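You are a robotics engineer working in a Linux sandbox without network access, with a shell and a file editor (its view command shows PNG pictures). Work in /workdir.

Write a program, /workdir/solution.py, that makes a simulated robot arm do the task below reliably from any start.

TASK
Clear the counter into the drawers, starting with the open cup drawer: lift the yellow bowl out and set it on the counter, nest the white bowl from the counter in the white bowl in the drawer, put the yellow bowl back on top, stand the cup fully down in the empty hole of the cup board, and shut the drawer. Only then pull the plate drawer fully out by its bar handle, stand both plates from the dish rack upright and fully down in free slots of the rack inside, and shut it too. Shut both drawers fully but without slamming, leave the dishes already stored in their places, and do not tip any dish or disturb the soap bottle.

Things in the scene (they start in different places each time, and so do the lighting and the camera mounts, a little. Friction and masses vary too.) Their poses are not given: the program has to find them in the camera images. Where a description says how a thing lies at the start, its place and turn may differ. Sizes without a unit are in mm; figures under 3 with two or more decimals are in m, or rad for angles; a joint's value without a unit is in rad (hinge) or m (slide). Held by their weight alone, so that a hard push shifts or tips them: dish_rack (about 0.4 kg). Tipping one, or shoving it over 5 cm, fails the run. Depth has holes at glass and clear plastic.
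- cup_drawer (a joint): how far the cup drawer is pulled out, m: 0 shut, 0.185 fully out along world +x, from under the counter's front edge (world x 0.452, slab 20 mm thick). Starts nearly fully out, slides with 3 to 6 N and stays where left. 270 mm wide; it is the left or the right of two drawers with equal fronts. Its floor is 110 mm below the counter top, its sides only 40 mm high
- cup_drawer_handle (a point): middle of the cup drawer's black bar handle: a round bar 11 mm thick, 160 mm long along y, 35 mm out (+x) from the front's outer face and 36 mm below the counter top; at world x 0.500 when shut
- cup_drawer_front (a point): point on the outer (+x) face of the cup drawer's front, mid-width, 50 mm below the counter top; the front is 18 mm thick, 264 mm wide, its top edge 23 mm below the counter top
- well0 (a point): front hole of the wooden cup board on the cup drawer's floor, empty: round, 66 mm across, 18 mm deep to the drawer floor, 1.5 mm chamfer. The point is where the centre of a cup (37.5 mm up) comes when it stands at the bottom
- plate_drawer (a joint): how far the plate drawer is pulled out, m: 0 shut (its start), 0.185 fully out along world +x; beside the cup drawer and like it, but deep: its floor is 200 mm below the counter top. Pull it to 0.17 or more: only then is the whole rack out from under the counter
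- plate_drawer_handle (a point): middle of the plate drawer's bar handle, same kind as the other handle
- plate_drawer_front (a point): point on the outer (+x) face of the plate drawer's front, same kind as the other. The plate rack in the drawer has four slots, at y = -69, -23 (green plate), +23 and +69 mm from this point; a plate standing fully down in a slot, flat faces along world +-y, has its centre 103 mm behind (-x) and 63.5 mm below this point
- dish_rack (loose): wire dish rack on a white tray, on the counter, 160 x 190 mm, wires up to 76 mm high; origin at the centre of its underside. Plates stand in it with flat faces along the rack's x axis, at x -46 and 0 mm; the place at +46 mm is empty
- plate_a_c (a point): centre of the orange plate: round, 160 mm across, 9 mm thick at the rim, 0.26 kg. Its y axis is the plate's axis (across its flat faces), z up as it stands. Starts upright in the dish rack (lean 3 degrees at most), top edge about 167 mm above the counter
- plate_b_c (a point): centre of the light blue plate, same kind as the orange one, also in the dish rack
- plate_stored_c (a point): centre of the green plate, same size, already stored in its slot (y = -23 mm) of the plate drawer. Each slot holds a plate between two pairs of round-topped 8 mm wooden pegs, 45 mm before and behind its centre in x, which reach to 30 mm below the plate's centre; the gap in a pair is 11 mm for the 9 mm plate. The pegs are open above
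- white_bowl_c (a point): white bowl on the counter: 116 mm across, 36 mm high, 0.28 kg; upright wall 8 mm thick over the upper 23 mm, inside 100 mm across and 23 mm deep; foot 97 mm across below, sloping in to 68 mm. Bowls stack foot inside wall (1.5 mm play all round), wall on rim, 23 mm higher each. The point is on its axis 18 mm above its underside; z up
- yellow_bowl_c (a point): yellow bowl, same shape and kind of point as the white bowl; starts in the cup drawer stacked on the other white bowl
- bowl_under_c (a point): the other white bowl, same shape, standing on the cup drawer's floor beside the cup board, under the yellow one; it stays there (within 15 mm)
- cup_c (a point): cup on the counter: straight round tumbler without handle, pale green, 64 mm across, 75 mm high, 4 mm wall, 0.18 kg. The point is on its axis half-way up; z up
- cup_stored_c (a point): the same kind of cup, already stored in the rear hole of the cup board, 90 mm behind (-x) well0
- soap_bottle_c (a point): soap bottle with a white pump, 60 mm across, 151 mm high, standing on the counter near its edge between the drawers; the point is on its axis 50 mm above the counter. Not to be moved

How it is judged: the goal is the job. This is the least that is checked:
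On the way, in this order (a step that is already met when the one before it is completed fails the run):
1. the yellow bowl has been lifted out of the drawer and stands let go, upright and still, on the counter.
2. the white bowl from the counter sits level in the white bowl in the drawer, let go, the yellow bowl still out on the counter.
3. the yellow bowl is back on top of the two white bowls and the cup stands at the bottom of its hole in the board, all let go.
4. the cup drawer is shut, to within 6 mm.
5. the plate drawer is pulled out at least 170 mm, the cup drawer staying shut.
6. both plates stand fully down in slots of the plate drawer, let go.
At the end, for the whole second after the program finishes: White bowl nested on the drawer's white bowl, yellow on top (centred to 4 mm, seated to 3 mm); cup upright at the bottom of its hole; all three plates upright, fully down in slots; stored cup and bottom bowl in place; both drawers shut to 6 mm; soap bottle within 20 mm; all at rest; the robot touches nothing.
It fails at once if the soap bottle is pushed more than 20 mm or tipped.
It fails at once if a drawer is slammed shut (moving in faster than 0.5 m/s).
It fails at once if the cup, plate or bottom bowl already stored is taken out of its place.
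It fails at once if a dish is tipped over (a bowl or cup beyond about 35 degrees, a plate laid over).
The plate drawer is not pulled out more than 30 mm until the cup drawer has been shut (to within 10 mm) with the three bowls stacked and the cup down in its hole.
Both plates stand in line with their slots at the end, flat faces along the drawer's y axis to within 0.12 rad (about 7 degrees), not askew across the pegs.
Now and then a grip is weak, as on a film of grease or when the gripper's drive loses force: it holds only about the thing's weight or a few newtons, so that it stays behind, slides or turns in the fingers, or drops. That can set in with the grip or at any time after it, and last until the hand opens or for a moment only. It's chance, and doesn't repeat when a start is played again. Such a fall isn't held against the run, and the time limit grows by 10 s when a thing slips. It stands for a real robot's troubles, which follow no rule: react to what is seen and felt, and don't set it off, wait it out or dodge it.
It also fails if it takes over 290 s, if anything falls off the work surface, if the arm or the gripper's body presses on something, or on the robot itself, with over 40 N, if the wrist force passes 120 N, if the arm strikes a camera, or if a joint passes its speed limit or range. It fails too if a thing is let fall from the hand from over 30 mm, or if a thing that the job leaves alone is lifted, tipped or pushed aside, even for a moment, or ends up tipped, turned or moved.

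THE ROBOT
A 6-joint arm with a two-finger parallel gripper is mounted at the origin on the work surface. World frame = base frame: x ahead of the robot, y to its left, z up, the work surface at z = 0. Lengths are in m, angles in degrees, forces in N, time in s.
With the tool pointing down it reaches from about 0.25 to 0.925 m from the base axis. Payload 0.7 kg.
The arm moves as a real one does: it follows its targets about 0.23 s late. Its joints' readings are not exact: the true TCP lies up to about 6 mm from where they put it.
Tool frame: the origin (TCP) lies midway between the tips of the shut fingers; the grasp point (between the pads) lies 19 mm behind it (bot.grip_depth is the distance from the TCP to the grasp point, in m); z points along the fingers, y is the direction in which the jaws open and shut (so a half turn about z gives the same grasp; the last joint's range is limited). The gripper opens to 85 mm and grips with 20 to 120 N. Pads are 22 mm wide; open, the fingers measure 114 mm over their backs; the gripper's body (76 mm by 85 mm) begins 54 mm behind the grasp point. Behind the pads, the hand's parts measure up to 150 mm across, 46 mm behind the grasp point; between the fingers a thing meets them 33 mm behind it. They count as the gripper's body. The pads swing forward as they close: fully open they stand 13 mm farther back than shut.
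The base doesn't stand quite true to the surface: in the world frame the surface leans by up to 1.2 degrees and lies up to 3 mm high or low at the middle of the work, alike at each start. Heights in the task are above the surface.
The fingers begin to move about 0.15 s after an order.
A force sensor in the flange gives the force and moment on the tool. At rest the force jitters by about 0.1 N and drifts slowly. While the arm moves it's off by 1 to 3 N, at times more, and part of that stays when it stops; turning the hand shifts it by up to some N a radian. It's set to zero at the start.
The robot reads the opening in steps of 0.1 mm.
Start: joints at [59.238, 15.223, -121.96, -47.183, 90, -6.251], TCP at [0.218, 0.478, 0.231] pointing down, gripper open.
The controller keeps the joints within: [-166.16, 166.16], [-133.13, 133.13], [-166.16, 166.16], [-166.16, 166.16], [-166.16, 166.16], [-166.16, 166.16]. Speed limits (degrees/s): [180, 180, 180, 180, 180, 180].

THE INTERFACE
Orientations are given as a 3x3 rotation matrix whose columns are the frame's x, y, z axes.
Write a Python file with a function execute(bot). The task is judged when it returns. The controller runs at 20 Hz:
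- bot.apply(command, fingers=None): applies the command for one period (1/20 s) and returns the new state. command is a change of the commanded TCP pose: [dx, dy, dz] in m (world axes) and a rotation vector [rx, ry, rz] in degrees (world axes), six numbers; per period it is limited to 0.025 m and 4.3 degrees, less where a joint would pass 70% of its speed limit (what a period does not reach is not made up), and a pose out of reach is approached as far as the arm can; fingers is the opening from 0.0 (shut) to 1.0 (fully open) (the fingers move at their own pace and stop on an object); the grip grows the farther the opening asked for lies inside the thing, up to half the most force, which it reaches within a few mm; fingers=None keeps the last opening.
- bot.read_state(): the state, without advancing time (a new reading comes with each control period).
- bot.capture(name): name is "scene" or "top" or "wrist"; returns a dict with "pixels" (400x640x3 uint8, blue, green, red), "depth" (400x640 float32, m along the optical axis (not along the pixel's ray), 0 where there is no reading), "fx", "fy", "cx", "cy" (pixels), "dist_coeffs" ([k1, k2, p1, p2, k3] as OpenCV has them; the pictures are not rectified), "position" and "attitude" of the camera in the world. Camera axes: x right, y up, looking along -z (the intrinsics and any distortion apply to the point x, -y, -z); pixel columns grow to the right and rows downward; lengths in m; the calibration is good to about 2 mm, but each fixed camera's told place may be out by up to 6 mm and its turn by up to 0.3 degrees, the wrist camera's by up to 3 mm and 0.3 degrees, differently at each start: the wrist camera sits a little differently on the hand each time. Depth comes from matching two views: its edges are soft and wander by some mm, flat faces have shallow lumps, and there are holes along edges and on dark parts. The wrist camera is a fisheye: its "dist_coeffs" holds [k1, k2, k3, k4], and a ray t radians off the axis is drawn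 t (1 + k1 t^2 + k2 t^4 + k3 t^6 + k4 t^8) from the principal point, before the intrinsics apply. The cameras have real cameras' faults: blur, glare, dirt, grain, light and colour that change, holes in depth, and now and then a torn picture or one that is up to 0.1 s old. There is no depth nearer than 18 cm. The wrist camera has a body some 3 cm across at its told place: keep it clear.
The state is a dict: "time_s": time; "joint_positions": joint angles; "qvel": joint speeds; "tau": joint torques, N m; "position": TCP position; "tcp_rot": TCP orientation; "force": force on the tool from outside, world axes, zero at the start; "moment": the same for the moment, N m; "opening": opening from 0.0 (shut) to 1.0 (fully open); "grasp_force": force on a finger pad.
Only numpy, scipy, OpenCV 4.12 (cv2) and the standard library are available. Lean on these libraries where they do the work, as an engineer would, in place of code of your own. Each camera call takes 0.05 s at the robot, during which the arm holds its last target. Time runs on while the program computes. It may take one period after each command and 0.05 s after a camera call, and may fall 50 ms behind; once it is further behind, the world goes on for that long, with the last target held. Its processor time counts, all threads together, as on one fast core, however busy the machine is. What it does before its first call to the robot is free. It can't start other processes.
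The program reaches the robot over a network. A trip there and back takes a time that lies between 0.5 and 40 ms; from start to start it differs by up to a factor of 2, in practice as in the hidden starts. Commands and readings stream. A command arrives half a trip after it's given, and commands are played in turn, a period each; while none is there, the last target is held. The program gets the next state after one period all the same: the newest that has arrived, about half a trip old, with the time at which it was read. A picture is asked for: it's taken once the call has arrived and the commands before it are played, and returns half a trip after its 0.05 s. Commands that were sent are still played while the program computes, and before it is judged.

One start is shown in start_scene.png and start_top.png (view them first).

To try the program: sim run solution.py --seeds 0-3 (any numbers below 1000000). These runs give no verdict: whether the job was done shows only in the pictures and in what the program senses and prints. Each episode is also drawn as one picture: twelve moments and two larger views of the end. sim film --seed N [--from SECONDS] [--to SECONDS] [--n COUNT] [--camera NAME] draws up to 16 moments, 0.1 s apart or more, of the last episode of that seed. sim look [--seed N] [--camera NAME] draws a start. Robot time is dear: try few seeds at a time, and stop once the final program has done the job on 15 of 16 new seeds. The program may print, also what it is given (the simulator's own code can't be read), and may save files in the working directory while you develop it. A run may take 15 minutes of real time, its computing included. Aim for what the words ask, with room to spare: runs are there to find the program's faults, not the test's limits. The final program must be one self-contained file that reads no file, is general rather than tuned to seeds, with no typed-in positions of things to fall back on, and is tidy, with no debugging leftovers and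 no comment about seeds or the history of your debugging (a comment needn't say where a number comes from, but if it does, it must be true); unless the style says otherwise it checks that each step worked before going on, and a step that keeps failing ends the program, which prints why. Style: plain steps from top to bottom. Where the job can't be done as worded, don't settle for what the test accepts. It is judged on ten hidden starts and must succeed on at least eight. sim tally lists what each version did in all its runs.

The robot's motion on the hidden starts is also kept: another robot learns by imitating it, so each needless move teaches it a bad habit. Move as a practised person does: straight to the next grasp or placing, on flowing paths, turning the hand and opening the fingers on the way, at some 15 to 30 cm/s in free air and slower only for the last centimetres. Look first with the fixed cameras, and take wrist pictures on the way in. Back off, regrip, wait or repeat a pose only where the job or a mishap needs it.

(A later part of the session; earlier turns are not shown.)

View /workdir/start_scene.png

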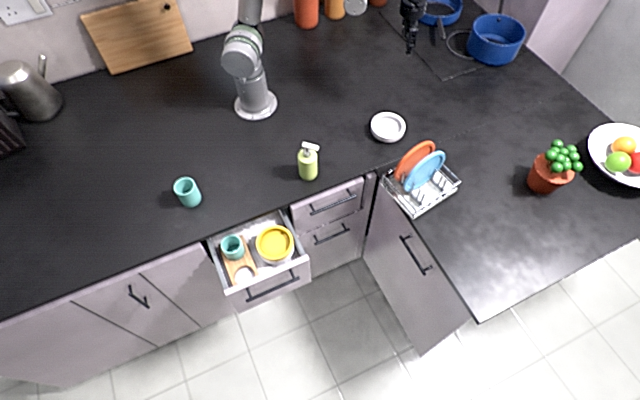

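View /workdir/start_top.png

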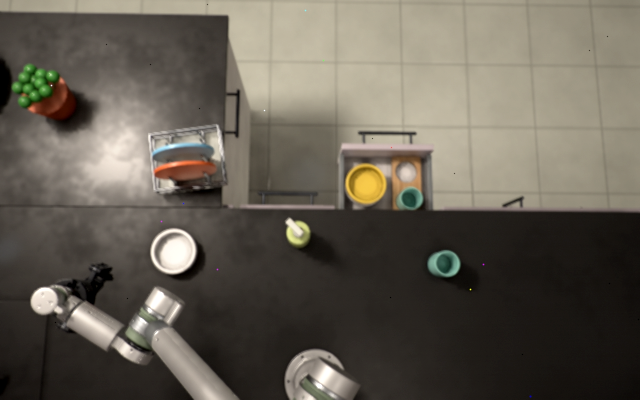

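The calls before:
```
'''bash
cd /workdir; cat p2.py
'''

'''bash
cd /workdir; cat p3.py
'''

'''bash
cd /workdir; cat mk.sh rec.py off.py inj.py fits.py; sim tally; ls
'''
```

```text


# ---------------------------------------------------------------- the arm
# A pose is (x, y, z, yaw, lean, roll): the hand points down, turned by yaw, then leans toward its camera.

def pose_at(point, yaw=0.0, lean=LEAN, roll=0.0):
    return np.r_[point, yaw, lean, roll]


def shifted(pose, offset):
    return pose + np.r_[offset, 0, 0, 0]


def attitude(pose):
    return Rotation.from_euler("ZYX", pose[..., 3:] + [0, 0, np.pi])


class Arm:
    """The robot, seen from the counter's frame.

    Paths are straight legs; the commanded pose is a running average over them, which rounds the corners
    and eases the starts and stops.
    """
    WINDOW = np.hanning(10)[1:-1]

    def __init__(self, bot, axes, origin):
        self.bot, self.axes, self.origin = bot, axes, origin
        shot, state = bot.capture("wrist"), bot.read_state()
        self.mount = state["tcp_rot"].T @ shot["attitude"], (shot["position"] - state["position"]) @ state["tcp_rot"]
        self.read(state)
        self.sent = Rotation.from_matrix(axes.T @ state["tcp_rot"])
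        self.pose = np.r_[self.tcp, (Rotation.from_matrix(self.rot) * Rotation.from_euler("x", np.pi)).as_euler("ZYX")]
        self.aims = [self.pose] * len(self.WINDOW)

    @staticmethod
    def true_attitude(reported, tcp, sign=1):
        """The hand's attitude from the reported one, or with sign -1 the reverse."""
        pitch = Rotation.from_rotvec(sign * SAG * unit(np.cross(UP, tcp)))
        return pitch * reported * Rotation.from_rotvec(sign * TWIST * UP)

    def level(self, points):
        return (points - self.origin) @ self.axes

    def read(self, state):
        self.tcp = self.level(state["position"])
        self.rot = self.true_attitude(Rotation.from_matrix(self.axes.T @ state["tcp_rot"]), self.tcp).as_matrix()
        self.load = np.array([state["force"], state["moment"]]) @ self.axes
        self.opening, self.grip = state["opening"] * JAW_SPAN, state["grasp_force"]

    def step(self, pose, opening=None):
        target = self.true_attitude(attitude(pose), pose[:3], -1)
        command = np.r_[self.axes @ (pose - self.pose)[:3], self.axes @ (target * self.sent.inv()).as_rotvec(degrees=True)]
        self.read(self.bot.apply(command, None if opening is None else opening / JAW_SPAN))
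        self.pose, self.sent = pose, target

    def aim(self, pose, opening=None):
        self.aims = self.aims[1:] + [pose]
        self.step(np.average(self.aims, 0, self.WINDOW), opening)

    def follow(self, legs, opening=None, until=None, flow=False):
        """Go through legs of (pose, speed), setting the opening once the first leg is behind.

        With flow, the arm is left in motion for the next legs.  Stops early, and returns True, once until() holds.
        """
        times, poses = [0.0], [self.aims[-1]]
        for pose, speed in legs:
            change = pose - poses[-1]
            times.append(times[-1] + max(np.linalg.norm(change[:3]) / speed, np.linalg.norm(change[3:]) / TURN_RATE))
            poses.append(pose)
        clock = np.arange(1, times[-1] / PERIOD + (1 if flow else len(self.WINDOW))) * PERIOD
        for time in clock:
            pose = np.array([np.interp(time, times, column) for column in np.transpose(poses)])
            self.aim(pose, opening if time >= min(times[1] + 0.25, clock[-1]) else None)
            if until and until():
                self.aims = [self.pose] * len(self.WINDOW)
                return True
        return False

    def settle(self, until=None):
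        """Finish the path and let the arm catch up with it.  Stops early, and returns True, once until() holds."""
        for _ in range(20):
            before = self.tcp
            self.aim(self.aims[-1])
            if until and until():
                return True
            if np.linalg.norm(self.tcp - before) < 0.0004 and np.allclose(self.aims[0], self.aims[-1]):
                break
        return False

    def feel(self, legs, direction, limit, opening=None, unloaded=None):
        """Follow the legs until something keeps pushing back against the direction, and stop there.

        Returns by how much the force and moment rose at the contact, or None if there was none.
        """
        loads = [self.load if unloaded is None else unloaded] * 8

        def pushed():
            loads.append(self.load)
            last, now = [(loads[0] - load)[0] @ direction for load in loads[-2:]]
            return min(last, now) > limit or now > 2.2 * limit

        if not self.follow(legs, opening, pushed) and not self.settle(pushed):
            return None
        self.step(shifted(self.pose, direction * np.clip((self.tcp - self.pose[:3]) @ direction, -0.02, 0)))
        self.aims = [self.pose] * len(self.WINDOW)
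        return loads[-1] - np.mean(loads[-8:-4], 0)

    def contact_point(self, load, z):
        """Where a contact's line of force passes this height."""
        force, moment = load
        point = self.tcp - self.rot[:, 2] * FLANGE + np.cross(force, moment) / (force @ force)
        return point + force * (z - point[2]) / force[2]

    def close(self, opening=0.0):
        """Close the fingers until they stop."""
        for tick in range(30):
            before = self.opening
            self.aim(self.aims[-1], opening)
            if tick > 4 and before - self.opening < 0.0003:
                break

    def release(self, opening):
        """Open the fingers, and wait until they are well on their way."""
        halfway = (self.opening + opening) / 2
        for _ in range(20):
            self.aim(self.aims[-1], opening)
            if self.opening > halfway - 0.001:
                break

    def cloud(self, camera):
        return self.level(point_cloud(steady_depth(self.bot, camera)))

    def look(self):
        """A wrist picture, with the hand's pose at the moment it was taken."""
        shot = self.bot.capture("wrist")
        reported = self.axes.T @ shot["attitude"] @ self.mount[0].T
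        tcp = self.level(shot["position"]) - reported @ self.mount[1]
        rot = self.true_attitude(Rotation.from_matrix(reported), tcp).as_matrix()
        return dict(shot, attitude=rot @ self.mount[0], position=tcp + rot @ self.mount[1],
                    tcp=tcp, tcp_rot=rot, opening=self.opening)


# ---------------------------------------------------------------- keeping clear

def hand_balls(opening):
    """The hand as balls (x, y, z, radius) in the tool frame."""
    half = opening / 2
    finger = np.array([[0, half + 0.005, -0.012, 0.012], [0, half + 0.012, -0.042, 0.02], [0, 0.053, -0.08, 0.022]])
    body = [[0, 0, -0.11, 0.045], [0, 0, -0.17, 0.045], [0.082, 0, -0.142, 0.022]]
    return np.r_[finger, finger * [1, -1, 1, 1], body]


class Obstacles:
    """What stands on the counter, as upright columns (x, y, top)."""

    def __init__(self, columns):
        self.columns = columns

    def remove(self, centre, radius):
        self.columns = self.columns[np.hypot(*(self.columns - centre)[:, :2].T) > radius + 0.015]

    def remove_plate(self, centre, axis):
        offset = (self.columns - centre) * [1, 1, 0]
        own = (abs(offset @ axis) < SLOT_PITCH / 2) & (np.linalg.norm(offset, axis=1) < PLATE_R + 0.02)
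        self.columns[own, 2] = self.columns[own, 2].clip(max=RACK_HEIGHT)

    def add(self, rim, radius):
        self.columns = np.r_[self.columns, circle(rim, radius)[:, 0], [rim]]

    def offsets(self, poses, balls):
        """Level distance and height of each ball over each nearby column, for each pose."""
        centres = poses[:, None, :3] + np.einsum("pij,bj->pbi", attitude(poses).as_matrix(), balls[:, :3])
        low, high = centres.min((0, 1))[:2] - 0.12, centres.max((0, 1))[:2] + 0.12
        near = self.columns[np.all((self.columns[:, :2] > low) & (self.columns[:, :2] < high), 1)]
        x, y, z = (centres[:, :, None, k].astype(np.float32) - near[:, k].astype(np.float32) for k in range(3))
        return np.sqrt(x * x + y * y), z

    def clearance(self, poses, balls):
        level, height = self.offsets(poses, balls)
        return (np.hypot(level, height.clip(0)) - balls[:, 3:]).min((1, 2), initial=0.07)

    def route(self, start, goal, balls):
        """Legs from start to goal, straight as seen from above, arching over what is in the way."""
        poses = np.linspace(start, goal, 21)
        level, height = self.offsets(poses, balls)
        room = balls[:, 3:] + 0.025
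        lift = np.where(level < room, np.sqrt((room ** 2 - level ** 2).clip(0)) - height, 0).max((1, 2), initial=0)
        poses[:, 2] += ndimage.maximum_filter1d(lift, 3)
        corners = [0]
        while corners[-1] < 20:
            ahead = np.arange(20, corners[-1], -1)
            corners.append(ahead[np.argmax((poses[ahead, 2] - poses[corners[-1], 2]) / (ahead - corners[-1]))])
        return [(poses[0], STEADY)] + [(poses[k], FAST) for k in corners[1:]]
```

```text


# ---------------------------------------------------------------- the dishes and how they are held

class Kind:
    """A kind of dish.  Its point is the centre of its rim; offset is that point from the TCP at yaw 0."""

    def __init__(self, edges, radius, height, width, opening, offset, balls):
        self.edges, self.radius, self.height = edges, radius, height
        self.width, self.opening, self.offset = width, opening, np.array(offset)
        balls = np.array(balls)
        held = attitude(pose_at(np.zeros(3))).inv().apply(balls[:, :3] + offset)
        self.loaded_hand = np.r_[hand_balls(width), np.c_[held, balls[:, 3]]]

    def grasp(self, point, yaw=0.0):
        return pose_at(point - Rotation.from_euler("z", yaw).apply(self.offset), yaw)


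def ring_of_balls(centre, radius, size, axis):
    return [[*point, size] for point in circle(centre, radius, axis, 10)[:, 0]]


BOWL = Kind(bowl_edges, BOWL_R, BOWL_HEIGHT, width=BOWL_WALL, opening=0.028,
            offset=[0.003, BOWL_R - BOWL_WALL / 2, 0.016], balls=ring_of_balls(-UP * 0.018, 0.04, 0.02, UP))
CUP = Kind(cup_edges, CUP_R, CUP_HEIGHT, width=2 * CUP_R, opening=JAW_SPAN,
           offset=[0.007, 0, 0.032], balls=[[0, 0, -0.015, 0.035], [0, 0, -0.045, 0.035]])
PLATE = Kind(plate_edges, PLATE_R, PLATE_R, width=PLATE_THICK, opening=0.028,
             offset=[0.007, 0, 0.028 - PLATE_R], balls=ring_of_balls(np.zeros(3), 0.068, 0.014, Y))


class Dish:
    """One dish and where it was last known to stand.  A plate also has the heading of its axis."""

    def __init__(self, name, kind, point, angle=0.0):
        self.name, self.kind, self.point, self.angle = name, kind, point, angle


# ---------------------------------------------------------------- the skills

class Worker:
    def __init__(self, arm, obstacles, dishes, bottle):
        self.arm, self.obstacles, self.dishes, self.bottle = arm, obstacles, dishes, bottle
        self.way_out = arm.pose     # the pose at which the hand is clear of what it last worked on
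        self.grasp = None           # the pose at which the last dish was gripped
        self.aside = []             # how far beside the jaws' middle the wrist camera has shown held things

    def leave_by(self, z):
        pose = self.arm.aims[-1]
        self.way_out = shifted(pose, UP * max(z - pose[2], 0))

    def centred(self, grasp):
        """The grasp, corrected for the wrist camera sitting a little to one side."""
        return shifted(grasp, -heading(grasp[3] + np.pi / 2) * np.median(self.aside or [0]))

    def travel(self, goal, balls, opening=None, level=-1.0, until=None):
        """Go to the goal, coming in no lower than level.  The end is a gentle descent, fit for a picture."""
        over = shifted(goal, UP * max(level - goal[2], 0.025))
        legs = [(self.way_out, STEADY), *self.obstacles.route(self.way_out, over, balls), (over, STEADY),
                (shifted(goal, UP * 0.025), STEADY), (goal, GLIDE)]
        self.way_out = over
        return self.arm.follow(legs, opening, until, flow=True)

    def locate(self, name, model, guess, flat=None, reach=0.018, turn=(0, 0, 0), tint=dict, shot=None):
        """Refine a place with the wrist camera.

        flat is a level face near it, as (height over the place, inner and outer radius): its depth gives the height.
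        """
        for _ in range(3):
            shot = shot or self.arm.look()
            level = flat and flat_height(shot, guess + UP * flat[0], *flat[1:])
            point = guess if level is None else np.r_[guess[:2], level - flat[0]]
            edges = past_hand(model(point, shot["position"]), shot)
            sigma = [reach / 2, reach / 2, 0.004 if flat and level is None else 0.0007, *turn]
            point, rotation, match = fit_edges(tint(shot), edges, point, (reach, reach, 0), sigma)
            LOG(name, point, point - guess, rotation.as_rotvec(degrees=True).round(1), round(match, 2)) #D
            if match > GOOD_MATCH:
                if not np.allclose(self.arm.aims[0], self.arm.pose):    # a late picture on the way down reads too low
                    point[2] = max(point[2], guess[2] - 0.003)
                return point, rotation
            self.arm.settle()
            shot = None
        raise NotSeen(f"the wrist camera does not find the {name}")

    def search(self, find):
        """Rise for a view, and look with each camera in turn for something that is not where it was."""
        self.way_out = shifted(self.way_out, UP * max(0.2 - self.way_out[2], 0))
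        self.arm.follow([(self.way_out, STEADY)])
        self.arm.settle()
        for camera in ("wrist", "top", "scene"):
            try:
                return find(HeightMap(self.arm.cloud(camera)))
            except Failure as error:
                failure = error
        raise failure

    # ---- picking up

    def best_yaw(self, kind, point):
        """The heading for a grasp on the counter that leaves the hand room and needs the least turning."""
        yaws = np.arctan2(point[1], point[0]) + np.radians(np.arange(-100, 101, 5))
        poses = np.array([kind.grasp(point, yaw) for yaw in yaws])
        room = self.obstacles.clearance(poses, hand_balls(kind.opening))
        cost = abs(yaws) + 200 * (0.025 - room).clip(0) + 10 * (np.hypot(poses[:, 0], poses[:, 1]) < 0.27)
        LOG('yaw', np.degrees(yaws[cost.argmin()]).round(), room[cost.argmin()].round(3)) #D
        return yaws[cost.argmin()]

    def aim_at_vessel(self, dish, pause=False):
        """Go over a bowl or cup and look.  Returns the grasp, and the height at which the dish will be clear."""
        kind, in_drawer = dish.kind, dish.point[2] < 0.02
        self.obstacles.remove(dish.point, kind.radius)
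        yaw = 0.0 if in_drawer else self.best_yaw(kind, dish.point)
        self.travel(shifted(kind.grasp(dish.point, yaw), UP * 0.08), hand_balls(kind.opening), kind.opening, 0.04)
        if pause:
            self.arm.settle()
        flat = (-BOWL_STEP, 0, 0.04) if kind is BOWL else (-CUP_HEIGHT, 0.04, 0.12)
        dish.point, _ = self.locate(dish.name, kind.edges, dish.point, flat, 0.021, (0.01, 0.01, 0))
        return kind.grasp(dish.point, yaw), kind.height - kind.offset[2] + 0.04

    def aim_at_plate(self, dish):
        """Go over a plate and look.  Returns the grasp, and the height at which the plate will be clear."""
        hover = shifted(PLATE.grasp(dish.point, dish.angle + np.pi / 2), UP * 0.085)
        self.travel(hover, hand_balls(PLATE.opening), PLATE.opening, 0.05)
        axis, shot = heading(dish.angle), self.arm.look()
        found = plate_by_depth(shot, dish.point, axis)
        LOG('by depth', None if found is None else (found[0] - dish.point, np.degrees(found[1]).round(1))) #D
        if found is None:
            centre, turn = self.locate(dish.name, lambda point, eye: plate_edges(point, eye, axis, -0.03), dish.point,
                                       reach=0.012, turn=(0, 0, 0.03), tint=by_colour, shot=shot)
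            found = centre, turn.as_rotvec()[2]
        dish.point, dish.angle = found[0], dish.angle + found[1]
        self.obstacles.remove_plate(dish.point, heading(dish.angle))
        grasp = PLATE.grasp(dish.point, dish.angle + np.pi / 2)
        return grasp, max(grasp[2] + 0.11, 0.18)

    def pick(self, dish, aim=None):
        arm, kind = self.arm, dish.kind
        grasp, clear = aim or (self.aim_at_plate if kind is PLATE else self.aim_at_vessel)(dish)
        grasp = self.centred(grasp)
        if arm.feel([(shifted(grasp, UP * 0.04), STEADY), (grasp, NEAR)], -UP, 8) is not None:
            raise Mishap(f"the fingers struck the {dish.name}")
        for _ in range(2):
            arm.close()
            LOG('closed', arm.opening, arm.grip, arm.load[0]) #D
            if abs(arm.opening - kind.width) < 0.004 and arm.grip > FIRM_GRIP:
                self.grasp = grasp
                arm.follow([(shifted(grasp, UP * 0.012), GLIDE)], flow=True)
                return self.leave_by(clear)
            arm.release(kind.opening)
        raise Mishap(f"the fingers get no firm hold of the {dish.name}")

    # ---- carrying and setting down

    def holding(self, dish):
        return abs(self.arm.opening - dish.kind.width) < 0.004 and self.arm.grip > 0.5

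    def carry(self, dish, goal, level=-1.0):
        """Carry a dish to the goal, and take a picture as it arrives."""
        arm, kind = self.arm, dish.kind
        grips = [arm.grip]

        def slipping():
            grips.append(arm.grip)
            still_over_its_place = np.hypot(*(arm.pose - self.grasp)[:2]) < 0.002
            return arm.opening < kind.width - 0.004 or (still_over_its_place and max(grips[-2:]) < FIRM_GRIP)

        if self.travel(goal, kind.loaded_hand, level=level, until=slipping):
            if self.holding(dish):
                arm.feel([(self.grasp, GLIDE)], -UP, 5)
                arm.release(kind.opening)
            raise Mishap(f"the grip on the {dish.name} gave way")
        if kind is CUP:     # the hole leaves the cup only a millimetre of play
            arm.settle()
        return arm.look()

    def vessel_in_hand(self, dish, shot):
        """A bowl's or the cup's rim from the TCP, and its turn, as the picture shows it held at yaw 0."""
        kind = dish.kind
        usual = shot["tcp"] + kind.offset
        fits = []
        for slid in (0, 0.009, 0.018):
            guess = usual - UP * slid
            edges = past_hand(kind.edges(guess, shot["position"]), shot)
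            fits.append(fit_edges(shot, edges, guess, (0.006, 0.0045, 0.0045), [0.005, 0.005, 0.005, 0.03, 0.03, 0]))
            LOG('in hand', dish.name, fits[-1][0] - usual, fits[-1][1].as_rotvec(degrees=True).round(1), round(fits[-1][2], 2), self.arm.opening, self.arm.grip) #D
            if fits[-1][2] > 0.7:
                break
        point, turn, match = max(fits, key=lambda fit: fit[2])
        if match < GOOD_MATCH or turn.magnitude() > np.radians(3.5):
            raise Askew(f"the {dish.name} has shifted in the fingers")
        self.aside.append(point[1] - usual[1])
        return point - shot["tcp"], turn

    def plate_in_hand(self, shot):
        """The same for a plate.  It is seen edge-on, and the pads keep it true, so this only refines its sideways place."""
        usual = shot["tcp"] + PLATE.offset + Y * np.median(self.aside or [0])
        edges = past_hand(plate_edges(usual, shot["position"], lowest=0.0), shot)
        point, turn, match = fit_edges(by_colour(shot), edges, usual, (0, 0.0015, 0), [0, 0.001, 0, 0.005, 0, 0.005])
        LOG('in hand plate', point - usual, turn.as_rotvec(degrees=True).round(1), round(match, 2), self.arm.opening, self.arm.grip) #D
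        return (point - shot["tcp"], turn) if match > GOOD_MATCH else (usual - shot["tcp"], Rotation.identity())

    def lower(self, dish, goal, way, slack):
        """Lower a dish until it rests within slack of the goal; where it catches, ease it aside.

        way is a list of (offset from the goal, speed); the rest is done creeping.
        """
        arm, kind = self.arm, dish.kind
        legs = []
        for limit in (4.5, 7, 9, 9):
            legs += [(shifted(goal, offset), speed) for offset, speed in way]
            push = arm.feel(legs + [(shifted(goal, -UP * 0.008), CREEP)], -UP, limit)
            LOG('lower', arm.tcp - goal[:3], None if push is None else push[0]) #D
            short = arm.tcp[2] - goal[2]
            if push is None or short < slack:
                return
            if kind is not PLATE:
                foot = arm.tcp + kind.offset - UP * kind.height
                aside = 0.0015 * unit(foot - arm.contact_point(push, foot[2]))
            elif short < 0.06:      # on the pegs
                aside = 0.0015 * Y * np.sign(push[0, 1])
            else:                   # on the counter's edge or the drawer's front
                aside = 0.005 * X * np.sign(push[0, 0])
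            LOG('  aside', aside) #D
            goal, lifted = shifted(goal, aside), shifted(arm.pose, UP * 0.004)
            way = [(offset, min(speed, GLIDE)) for offset, speed in way if offset[2] < short]
            legs = [(lifted, 2 * CREEP), (shifted(lifted, aside), CREEP / 2)]
        raise Mishap(f"the {dish.name} does not go down")

    def let_go(self, dish, place, opening, model, leeway=0.006):
        """Open the fingers, and see that the dish stands upright within leeway of its place."""
        arm = self.arm
        arm.release(opening)
        dish.point = place
        reach, sigma = np.full(3, 0.75 * leeway), [leeway / 2] * 3 + [0.03, 0.03, 0]
        if dish.kind is PLATE:
            reach, sigma = Y * leeway, [0, leeway / 2, 0, 0.03, 0, 0.02]
        for _ in range(3):
            shot = arm.look()
            point, turn, match = fit_edges(shot, past_hand(model(place, shot["position"]), shot), place, reach, sigma)
            LOG('let go', dish.name, point, point - place, turn.as_rotvec(degrees=True).round(1), round(match, 2)) #D
            if match > GOOD_MATCH and abs(point - place).max() < leeway and turn.magnitude() < np.radians(5):
                return self.leave_by(max(arm.tcp[2] + 0.05, 0.03))
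            arm.settle()
        raise Mishap(f"the {dish.name} does not stand as it should")

    def free_spot(self, kind, near):
        """A place on the counter, near and not across the bottle, with room for a bowl or cup and the hand."""
        spots = np.array([[x, y, self.bottle[2] + kind.height] for x in np.arange(0.25, EDGE_X - 0.07, 0.02)
                          for y in np.arange(-0.45, 0.45, 0.02) if np.hypot(x, y - kind.offset[1]) > 0.28])
        across = (spots[:, 1] - self.bottle[1]) * (near[1] - self.bottle[1]) < 0
        spots = spots[np.argsort(np.linalg.norm(spots - near, axis=1) + 0.15 * across)]
        for batch in np.array_split(spots, 20):
            room = self.obstacles.clearance(np.array([kind.grasp(spot) for spot in batch]), kind.loaded_hand)
            if room.max() > 0.03:
                return batch[np.argmax(room > 0.03)]
        raise Failure("there is no free place on the counter")

    def put_on_counter(self, dish):
        kind = dish.kind
        spot = self.free_spot(kind, self.arm.tcp + kind.offset)
        shot = self.carry(dish, shifted(kind.grasp(spot), UP * 0.045))
        try:
            offset, slow = self.vessel_in_hand(dish, shot)[0], 0.009
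        except Askew:       # it will level itself on the counter, but may touch early
            offset, slow = kind.offset, 0.03
        goal = pose_at(spot - offset)
        self.lower(dish, goal, [(UP * slow, NEAR)], 0.05)
        self.obstacles.add(spot, kind.radius)
        self.let_go(dish, spot, kind.opening, kind.edges, 0.012)

    def nest(self, dish, under, front):
        shot = self.carry(dish, shifted(BOWL.grasp(under.point), UP * 0.115), 0.05)
        offset, _ = self.vessel_in_hand(dish, shot)
        held = shot["tcp"] + offset

        def model(rim, eye):
            edges = past_front(bowl_edges(rim, eye), eye, front)
            return edges[np.hypot(*(at_height(edges, eye, held[2] - BOWL_STEP) - held)[:, :2].T) > BOWL_R + 0.004]

        with contextlib.suppress(NotSeen):      # white on white may not show; it is then taken to be where it was left
            under.point, _ = self.locate(under.name, model, under.point, (-BOWL_STEP, 0, 0.04), 0.0045, shot=shot)
        place = under.point + UP * BOWL_STEP
        goal = pose_at(place - offset - X * 0.001)      # the arm gives outward when it presses down
        self.lower(dish, goal, [(UP * 0.04, STEADY), (UP * 0.008, NEAR)], 0.005)
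        self.let_go(dish, place, BOWL.opening, bowl_edges)

    def stand_in_hole(self, dish, hole, front):
        shot = self.carry(dish, pose_at(np.r_[hole[:2] - [0.055, 0], 0.055]))
        offset, turn = self.vessel_in_hand(dish, shot)
        depth = BOARD_TOP - CUP_FLOOR
        hole, _ = self.locate("hole", lambda mouth, eye: past_front(hole_edges(mouth, eye), eye, front), hole,
                              (-depth, 0, 0.026), 0.015, tint=by_colour, shot=shot)
        goal = pose_at(hole - UP * depth - offset + turn.apply(UP * CUP_HEIGHT))
        self.lower(dish, goal, [(UP * 0.105, STEADY), (UP * (depth + 0.006), NEAR)], 0.006)
        self.let_go(dish, hole + UP * (CUP_HEIGHT - depth), 0.08,
                    lambda rim, eye: past_front(cup_edges(rim, eye), eye, front), 0.008)

    def roomy_slots(self, front):
        """The free inner slot, and the outer slot beside it unless the other leaves the hand more room."""
        poses = np.array([PLATE.grasp(slot_centre(front, y)) for y in (OUTER_SLOT, -OUTER_SLOT)])
        near, far = self.obstacles.clearance(poses, hand_balls(PLATE.opening))
        LOG('slots', near, far) #D
        return INNER_SLOT, OUTER_SLOT if near >= min(far, 0.015) else -OUTER_SLOT

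    def stand_in_slot(self, dish, front, slot_y):
        hover = shifted(PLATE.grasp(slot_centre(front, slot_y)), [-0.005, 0, 0.165])
        shot = self.carry(dish, hover, hover[2] + 0.065)
        offset, tilt = self.plate_in_hand(shot)
        front[:], turn = self.locate("drawer front", front_edges, front, (0, 0.01, 0.12), turn=(0, 0, 0.02), shot=shot)
        place = front + turn.apply(slot_centre(front, slot_y) - front)
        twist = (turn * tilt.inv()).as_rotvec()[2]
        sway = tilt.apply(-UP * 0.06) * Y
        goal = pose_at(place - Rotation.from_euler("z", twist).apply(offset) - sway, twist)
        midway = X * ((EDGE_X + front[0] - FRONT_THICK) / 2 - place[0])     # between the counter and the front
        way = [(midway + UP * 0.135, NEAR), (midway + UP * 0.075, STEADY), (UP * 0.05, NEAR), (UP * 0.008, 0.03)]
        self.lower(dish, goal, way, 0.022)
        dish.angle = twist - np.pi / 2
        self.let_go(dish, place, PLATE.opening, lambda centre, eye: past_front(plate_edges(centre, eye), eye, front))

    # ---- moving a dish, whatever happens on the way

    def find_again(self, dish, *place):
        if dish.kind is PLATE:      # it can only be gripped again where it stands upright: in the rack or in its slot
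            slot = slot_centre(*place)
            if np.hypot(*(self.arm.tcp - slot)[:2]) < 0.05:
                dish.point, dish.angle = slot, -np.pi / 2
            return
        others = [other.point for other in self.dishes if other is not dish and other.kind is dish.kind]
        bases = [0.0, *np.arange(CUP_FLOOR, CUP_FLOOR + 0.06, BOWL_STEP / 2)]
        dish.point = self.search(lambda seen: seen.vessel(dish.name, dish.kind, bases, others))
        LOG('found again', dish.point) #D

    def move(self, dish, put, *place, aim=None):
        """Pick up a dish and put it in its place; after a mishap, go on from how things then are."""
        arm, kind = self.arm, dish.kind
        held = askew = False
        for _ in range(TRIES):
            try:
                if askew:
                    self.put_on_counter(dish)
                if askew or not held:
                    self.pick(dish, aim)
                return put(dish, *place)
            except Mishap as mishap:
                print("Trying again:", mishap)
                _R[0].capture('wrist'); _R[0].capture('scene') #D
                held, aim = self.holding(dish), None
                askew = held and isinstance(mishap, Askew)
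                self.leave_by(0.17 if held and kind is PLATE else max(dish.point[2] + kind.offset[2] + 0.08, 0.07))
                if not held:
                    arm.release(kind.opening)
                    strayed = np.hypot(*(arm.tcp - dish.point)[:2]) > np.hypot(*kind.offset[:2]) + 0.03
                    if strayed or isinstance(mishap, NotSeen):
                        self.find_again(dish, *place)
        raise Failure(f"the {dish.name} could not be put in its place")

    # ---- the drawers

    def shut(self, front):
        """Push a drawer home by its bar with the shut fingers."""
        arm = self.arm
        touch = pose_at(front + [BAR_OUT + 0.012, 0, BAR_Z - FRONT_TOP - 0.014])
        home = shifted(touch, X * (FRONT_SHUT_X - front[0]))
        arm.follow([(self.way_out, STEADY), (shifted(touch, [0.028, 0, 0.075]), FAST),
                    (shifted(touch, X * 0.022), STEADY)], opening=0.0, flow=True)
        legs = [(shifted(touch, X * 0.008), NEAR), (shifted(touch, -X * 0.008), GLIDE), (shifted(home, X * 0.01), STEADY)]
        for limit in (12, 20):
            push = arm.feel(legs + [(shifted(home, -X * 0.02), CREEP)], -X, limit)
            LOG('shut', arm.tcp - home[:3], None if push is None else push[0]) #D
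            is_home = push is not None and abs(arm.tcp[0] - home[0]) < 0.011
            if is_home:
                break
            legs = [(shifted(home, X * 0.01), GLIDE)] if arm.tcp[0] > home[0] else []
        arm.follow([(shifted(arm.pose, X * 0.025), NEAR)], flow=True)
        self.leave_by(0.02)
        if not is_home:
            raise Failure("the drawer does not go home")

    def pull(self, front):
        """Pull the plate drawer out to its stop by the bar.  Returns where its front then is."""
        arm, opening = self.arm, 0.028
        to_bar, to_tcp = np.array([BAR_OUT, 0, BAR_Z - FRONT_TOP]), np.array([-0.003, 0, -0.012])
        for _ in range(TRIES):
            hover = pose_at(front + to_bar + to_tcp + UP * 0.075, np.pi / 2, 0, LEAN)
            self.travel(hover, hand_balls(opening), opening)
            try:
                bar, _ = self.locate("handle", bar_edges, front + to_bar, (-BAR_Z, 0.055, 0.16), 0.021)
                front, grasp = bar - to_bar, self.centred(np.r_[bar + to_tcp, hover[3:]])
                if arm.feel([(shifted(grasp, UP * 0.04), STEADY), (grasp, NEAR)], -UP, 8) is not None:
                    raise Mishap("the fingers struck the handle")
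                unloaded = arm.load
                arm.close(2 * BAR_R - 0.001)
                LOG('closed', arm.opening, arm.grip, arm.load[0]) #D
                out = shifted(grasp, X * (FRONT_SHUT_X + TRAVEL - front[0]))
                legs = [(shifted(out, -X * 0.016), STEADY), (shifted(out, X * 0.04), CREEP)]
                push = arm.feel(legs, X, 13, unloaded=unloaded)
                LOG('pull', arm.tcp - out[:3], None if push is None else push[0]) #D
                if push is None:
                    raise NotSeen("the handle slipped out of the fingers")
                front[0] = min(front[0] + arm.tcp[0] - grasp[0], FRONT_SHUT_X + TRAVEL)
                if arm.tcp[0] < out[0] - 0.015:
                    raise Mishap("the drawer stuck")
                arm.release(opening)
                self.leave_by(0.02)
                return front
            except Mishap as mishap:
                print("Trying again:", mishap)
                arm.release(opening)
                self.leave_by(0.03)
                if isinstance(mishap, NotSeen):
                    with contextlib.suppress(Failure):      # a front that does not stand well out is where it was
                        front[0] = self.search(HeightMap.open_front)[0]
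        raise Failure("the plate drawer could not be pulled out")


def slot_centre(front, slot_y):
    return front + [-SLOT_BACK, slot_y, SLOT_Z - FRONT_TOP]


# ---------------------------------------------------------------- the job

def clear_counter(bot):
    # Find everything with the top camera.
    cloud = point_cloud(steady_depth(bot, "top"))
    arm = Arm(bot, *counter_frame(cloud))
    seen = HeightMap(arm.level(cloud))
    bottle, cup_front = seen.bottle(), seen.open_front()
    hole = seen.hole(cup_front)
    yellow = Dish("yellow bowl", BOWL, seen.vessel("yellow bowl", BOWL, [CUP_FLOOR + BOWL_STEP]))
    white = Dish("white bowl", BOWL, seen.vessel("white bowl", BOWL, [0.0]))
    bottom = Dish("bottom bowl", BOWL, yellow.point - UP * BOWL_STEP)
    cup = Dish("cup", CUP, seen.vessel("cup", CUP, [0.0]))
    stored_cup = Dish("stored cup", CUP, hole + [-STORED_CUP_BACK, 0, CUP_FLOOR + CUP_HEIGHT - BOARD_TOP])
    centres, angle = seen.plates(bottle)
    plates = [Dish("plate", PLATE, centre, angle) for centre in centres[::-1]]
    dishes = [white, bottom, cup, stored_cup, *plates]
    worker = Worker(arm, Obstacles(seen.columns()), dishes + [yellow], bottle)

    # The first wrist picture, over the yellow bowl, shows how far the top camera and the arm disagree.
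    mapped = yellow.point
    aim = worker.aim_at_vessel(yellow, pause=True)
    bias = yellow.point - mapped
    for place in (bottle, cup_front, hole, worker.obstacles.columns, *(dish.point for dish in dishes)):
        place += bias

    # The cup drawer.
    worker.move(yellow, worker.put_on_counter, aim=aim)
    worker.move(white, worker.nest, bottom, cup_front)
    worker.move(yellow, worker.nest, white, cup_front)
    worker.move(cup, worker.stand_in_hole, hole, cup_front)
    worker.shut(cup_front)

    # The plate drawer lies beside it, on the side of the soap bottle.
    beside = np.sign(bottle[1] - cup_front[1]) * (DRAWER_WIDTH + 0.01)
    plate_front = worker.pull(np.array([FRONT_SHUT_X, cup_front[1] + beside, cup_front[2]]))
    for plate, slot_y in zip(plates, worker.roomy_slots(plate_front)):
        worker.move(plate, worker.stand_in_slot, plate_front, slot_y)
    worker.shut(plate_front)
    arm.follow([(worker.way_out, STEADY)])
    arm.settle()


def execute(bot):
    try:
        clear_counter(bot)
        print("Done.")
        _R[0].b.read_state(); _R[0].capture('top'); _R[0].capture('scene') #D
    except (Failure, Mishap) as error:
        print("Stopped:", error)
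        _R[0].capture('wrist'); _R[0].capture('scene') #D
```

```text
cat p1.py p2.py p3.py rec.py > dev.py
cat p1.py p2.py p3.py | grep -v '#D$' > solution.py


import pickle as _pk
np.set_printoptions(precision=4,suppress=True,linewidth=200)
_R=[None];_F=[]
def LOG(*a): print('%.1f'%_R[0].read_state()['time_s'],*[round(float(x),4) if isinstance(x,(float,np.floating)) else x for x in a])
def DBG(shot,uv,good,pivot,move): _F.append(({'pixels':shot['pixels']},uv,good,pivot,move,_R[0].read_state()['time_s']))
class Rec:
    def __init__(s,bot): s.b=bot;s.grip_depth=bot.grip_depth;s.log=[];s.shots=[]
    def apply(s,c,fingers=None):
        st=s.b.apply(c,fingers);s.log.append((np.array(c),fingers,st));return st
    def read_state(s): return s.b.read_state()
    def capture(s,n):
        c=s.b.capture(n);s.shots.append((n,len(s.log),s.b.read_state(),c));return c
    def save(s):
        c=s.shots[0][3]['position'];k='%05d'%(int(abs(c[0]*1e6+c[1]*1e7))%100000)
        z=lambda c:dict(c,pixels=cv2.imencode('.jpg',c['pixels'],[cv2.IMWRITE_JPEG_QUALITY,98,cv2.IMWRITE_JPEG_SAMPLING_FACTOR,cv2.IMWRITE_JPEG_SAMPLING_FACTOR_444])[1],**({'depth':(c['depth']*1e4).round().clip(0,65535).astype(np.uint16)} if 'depth' in c else {}))
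        _pk.dump((s.log,[(*x[:3],z(x[3])) for x in s.shots[:58]+s.shots[58:][-2:]],[(z(f[0]),*f[1:]) for f in _F[:80]]),open(f'/workdir/data/r{k}.pkl','wb'));print('log',k)
_exec=execute
def execute(bot):
    bot=_R[0]=Rec(bot)
    try: _exec(bot)
    finally: bot.save()
import pickle,sys
from viz import *
exec(open('p1.py').read()+open('p2.py').read()+open('p3.py').read())
np.set_printoptions(precision=4,suppress=True,linewidth=200)
D=[]
def LOG(*a): pass
def DBG(shot,uv,good,pivot,move): D.append((shot,uv,good))
from viz import load
def levelled(k):
    log,shots,F=load(k);d=np.sort([s[3]['depth'] for s in shots[:3]],0)
    A,o=counter_frame(point_cloud(dict(shots[2][3],depth=np.where(d[1]>0,d[1],d[2]))))
    class B:
        def capture(s,n): return s.c
        def read_state(s): return s.s
    b=B();out=[];arm=None
    for n,i,s,c in shots:
        if n!='wrist': continue
        b.c,b.s=c,s
        if arm is None: arm=Arm(b,A,o)
        arm.read(s);out.append(dict(arm.look(),t=s['time_s']))
    return out
def show(n=6): sheet([tile(*d,size=320) for d in D],'a.png',n)

_I={'n':0,'cond':None,'left':0}
_carry=Worker.carry;_apply=Rec.apply
def carry(self,dish,goal,level=-1.0):
    _I['n']+=1;n=_I['n'];p0=_R[0].read_state()['position'].copy()
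    far=lambda d:(lambda p:np.hypot(*(p-p0)[:2])>d)
    near=lambda d:(lambda p:np.linalg.norm(p-goal[:3])<d)
    _I['cond']=PLAN(far,near).get(n)
    return _carry(self,dish,goal,level)
def apply(s,c,fingers=None):
    if _I['cond'] and _I['cond'](s.b.read_state()['position']): _I['cond']=None;_I['left']=7;_I['o']=min(1,s.b.read_state()['opening']+.15);LOG('INJECT',s.b.read_state()['position'])
    if _I['left']>0:
        _I['left']-=1;fingers=_I['o'] if _I['left']>3 else 0.0
    return _apply(s,c,fingers)
Worker.carry=carry;Rec.apply=apply
import sys,pickle
from viz import *
ims=[]
for k in sys.argv[1:]:
    for f in load(k)[2]:
        im=tile(*f[:3],size=320);cv2.putText(im,'%s %.1f'%(k,f[5]),(3,14),0,.5,(0,255,0));ims.append(im)
sheet(ims,'a.png',6)
version 1, probe.py: 12 runs, on seeds 0-11; peak wrist force 0 N, highest fall 0 mm, largest shift of a thing to be left alone 0 mm
version 2, dev.py: 1 runs, on seeds 7; peak wrist force 53 N, highest fall 0 mm, largest shift of a thing to be left alone 0 mm
version 3, dev.py: 1 runs, on seeds 7; peak wrist force 32 N, highest fall 2 mm, largest shift of a thing to be left alone 4 mm
version 4, dev.py: 2 runs, on seeds 2-3; peak wrist force 77 N, highest fall 0 mm, largest shift of a thing to be left alone 3 mm
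version 5, dev.py: 4 runs, on seeds 0-1,4-5; peak wrist force 85 N, highest fall 3 mm, largest shift of a thing to be left alone 9 mm
version 6, dev.py: 3 runs, on seeds 0-1,4; peak wrist force 72 N, highest fall 0 mm, largest shift of a thing to be left alone 9 mm
version 7, dev.py: 1 runs, on seeds 1; peak wrist force 36 N, highest fall 0 mm, largest shift of a thing to be left alone 10 mm
version 8, dev.py: 1 runs, on seeds 0; peak wrist force 33 N, highest fall 0 mm, largest shift of a thing to be left alone 6 mm
version 9, dev.py: 4 runs, on seeds 6,8-9,11; peak wrist force 36 N, highest fall 0 mm, largest shift of a thing to be left alone 6 mm
version 10, dev2.py: 2 runs, on seeds 2,10; peak wrist force 34 N, highest fall 653 mm, largest shift of a thing to be left alone 15 mm
The program as it stands hasn't run.
R.pkl
a.png
a.py
b.png
b.py
c.py
core.py
data
dev.py
dev2.py
diff.py
fit.py
fits.py
inj.py
m_scene.png
m_top.png
m_wrist.png
mk.sh
mont.py
o.txt
o2.txt
off.py
p1.py
p2.py
p3.py
pics
probe.py
prof.py
rec.py
solution.py
start_scene.png
start_top.png
t1.py
u.py
viz.py
```

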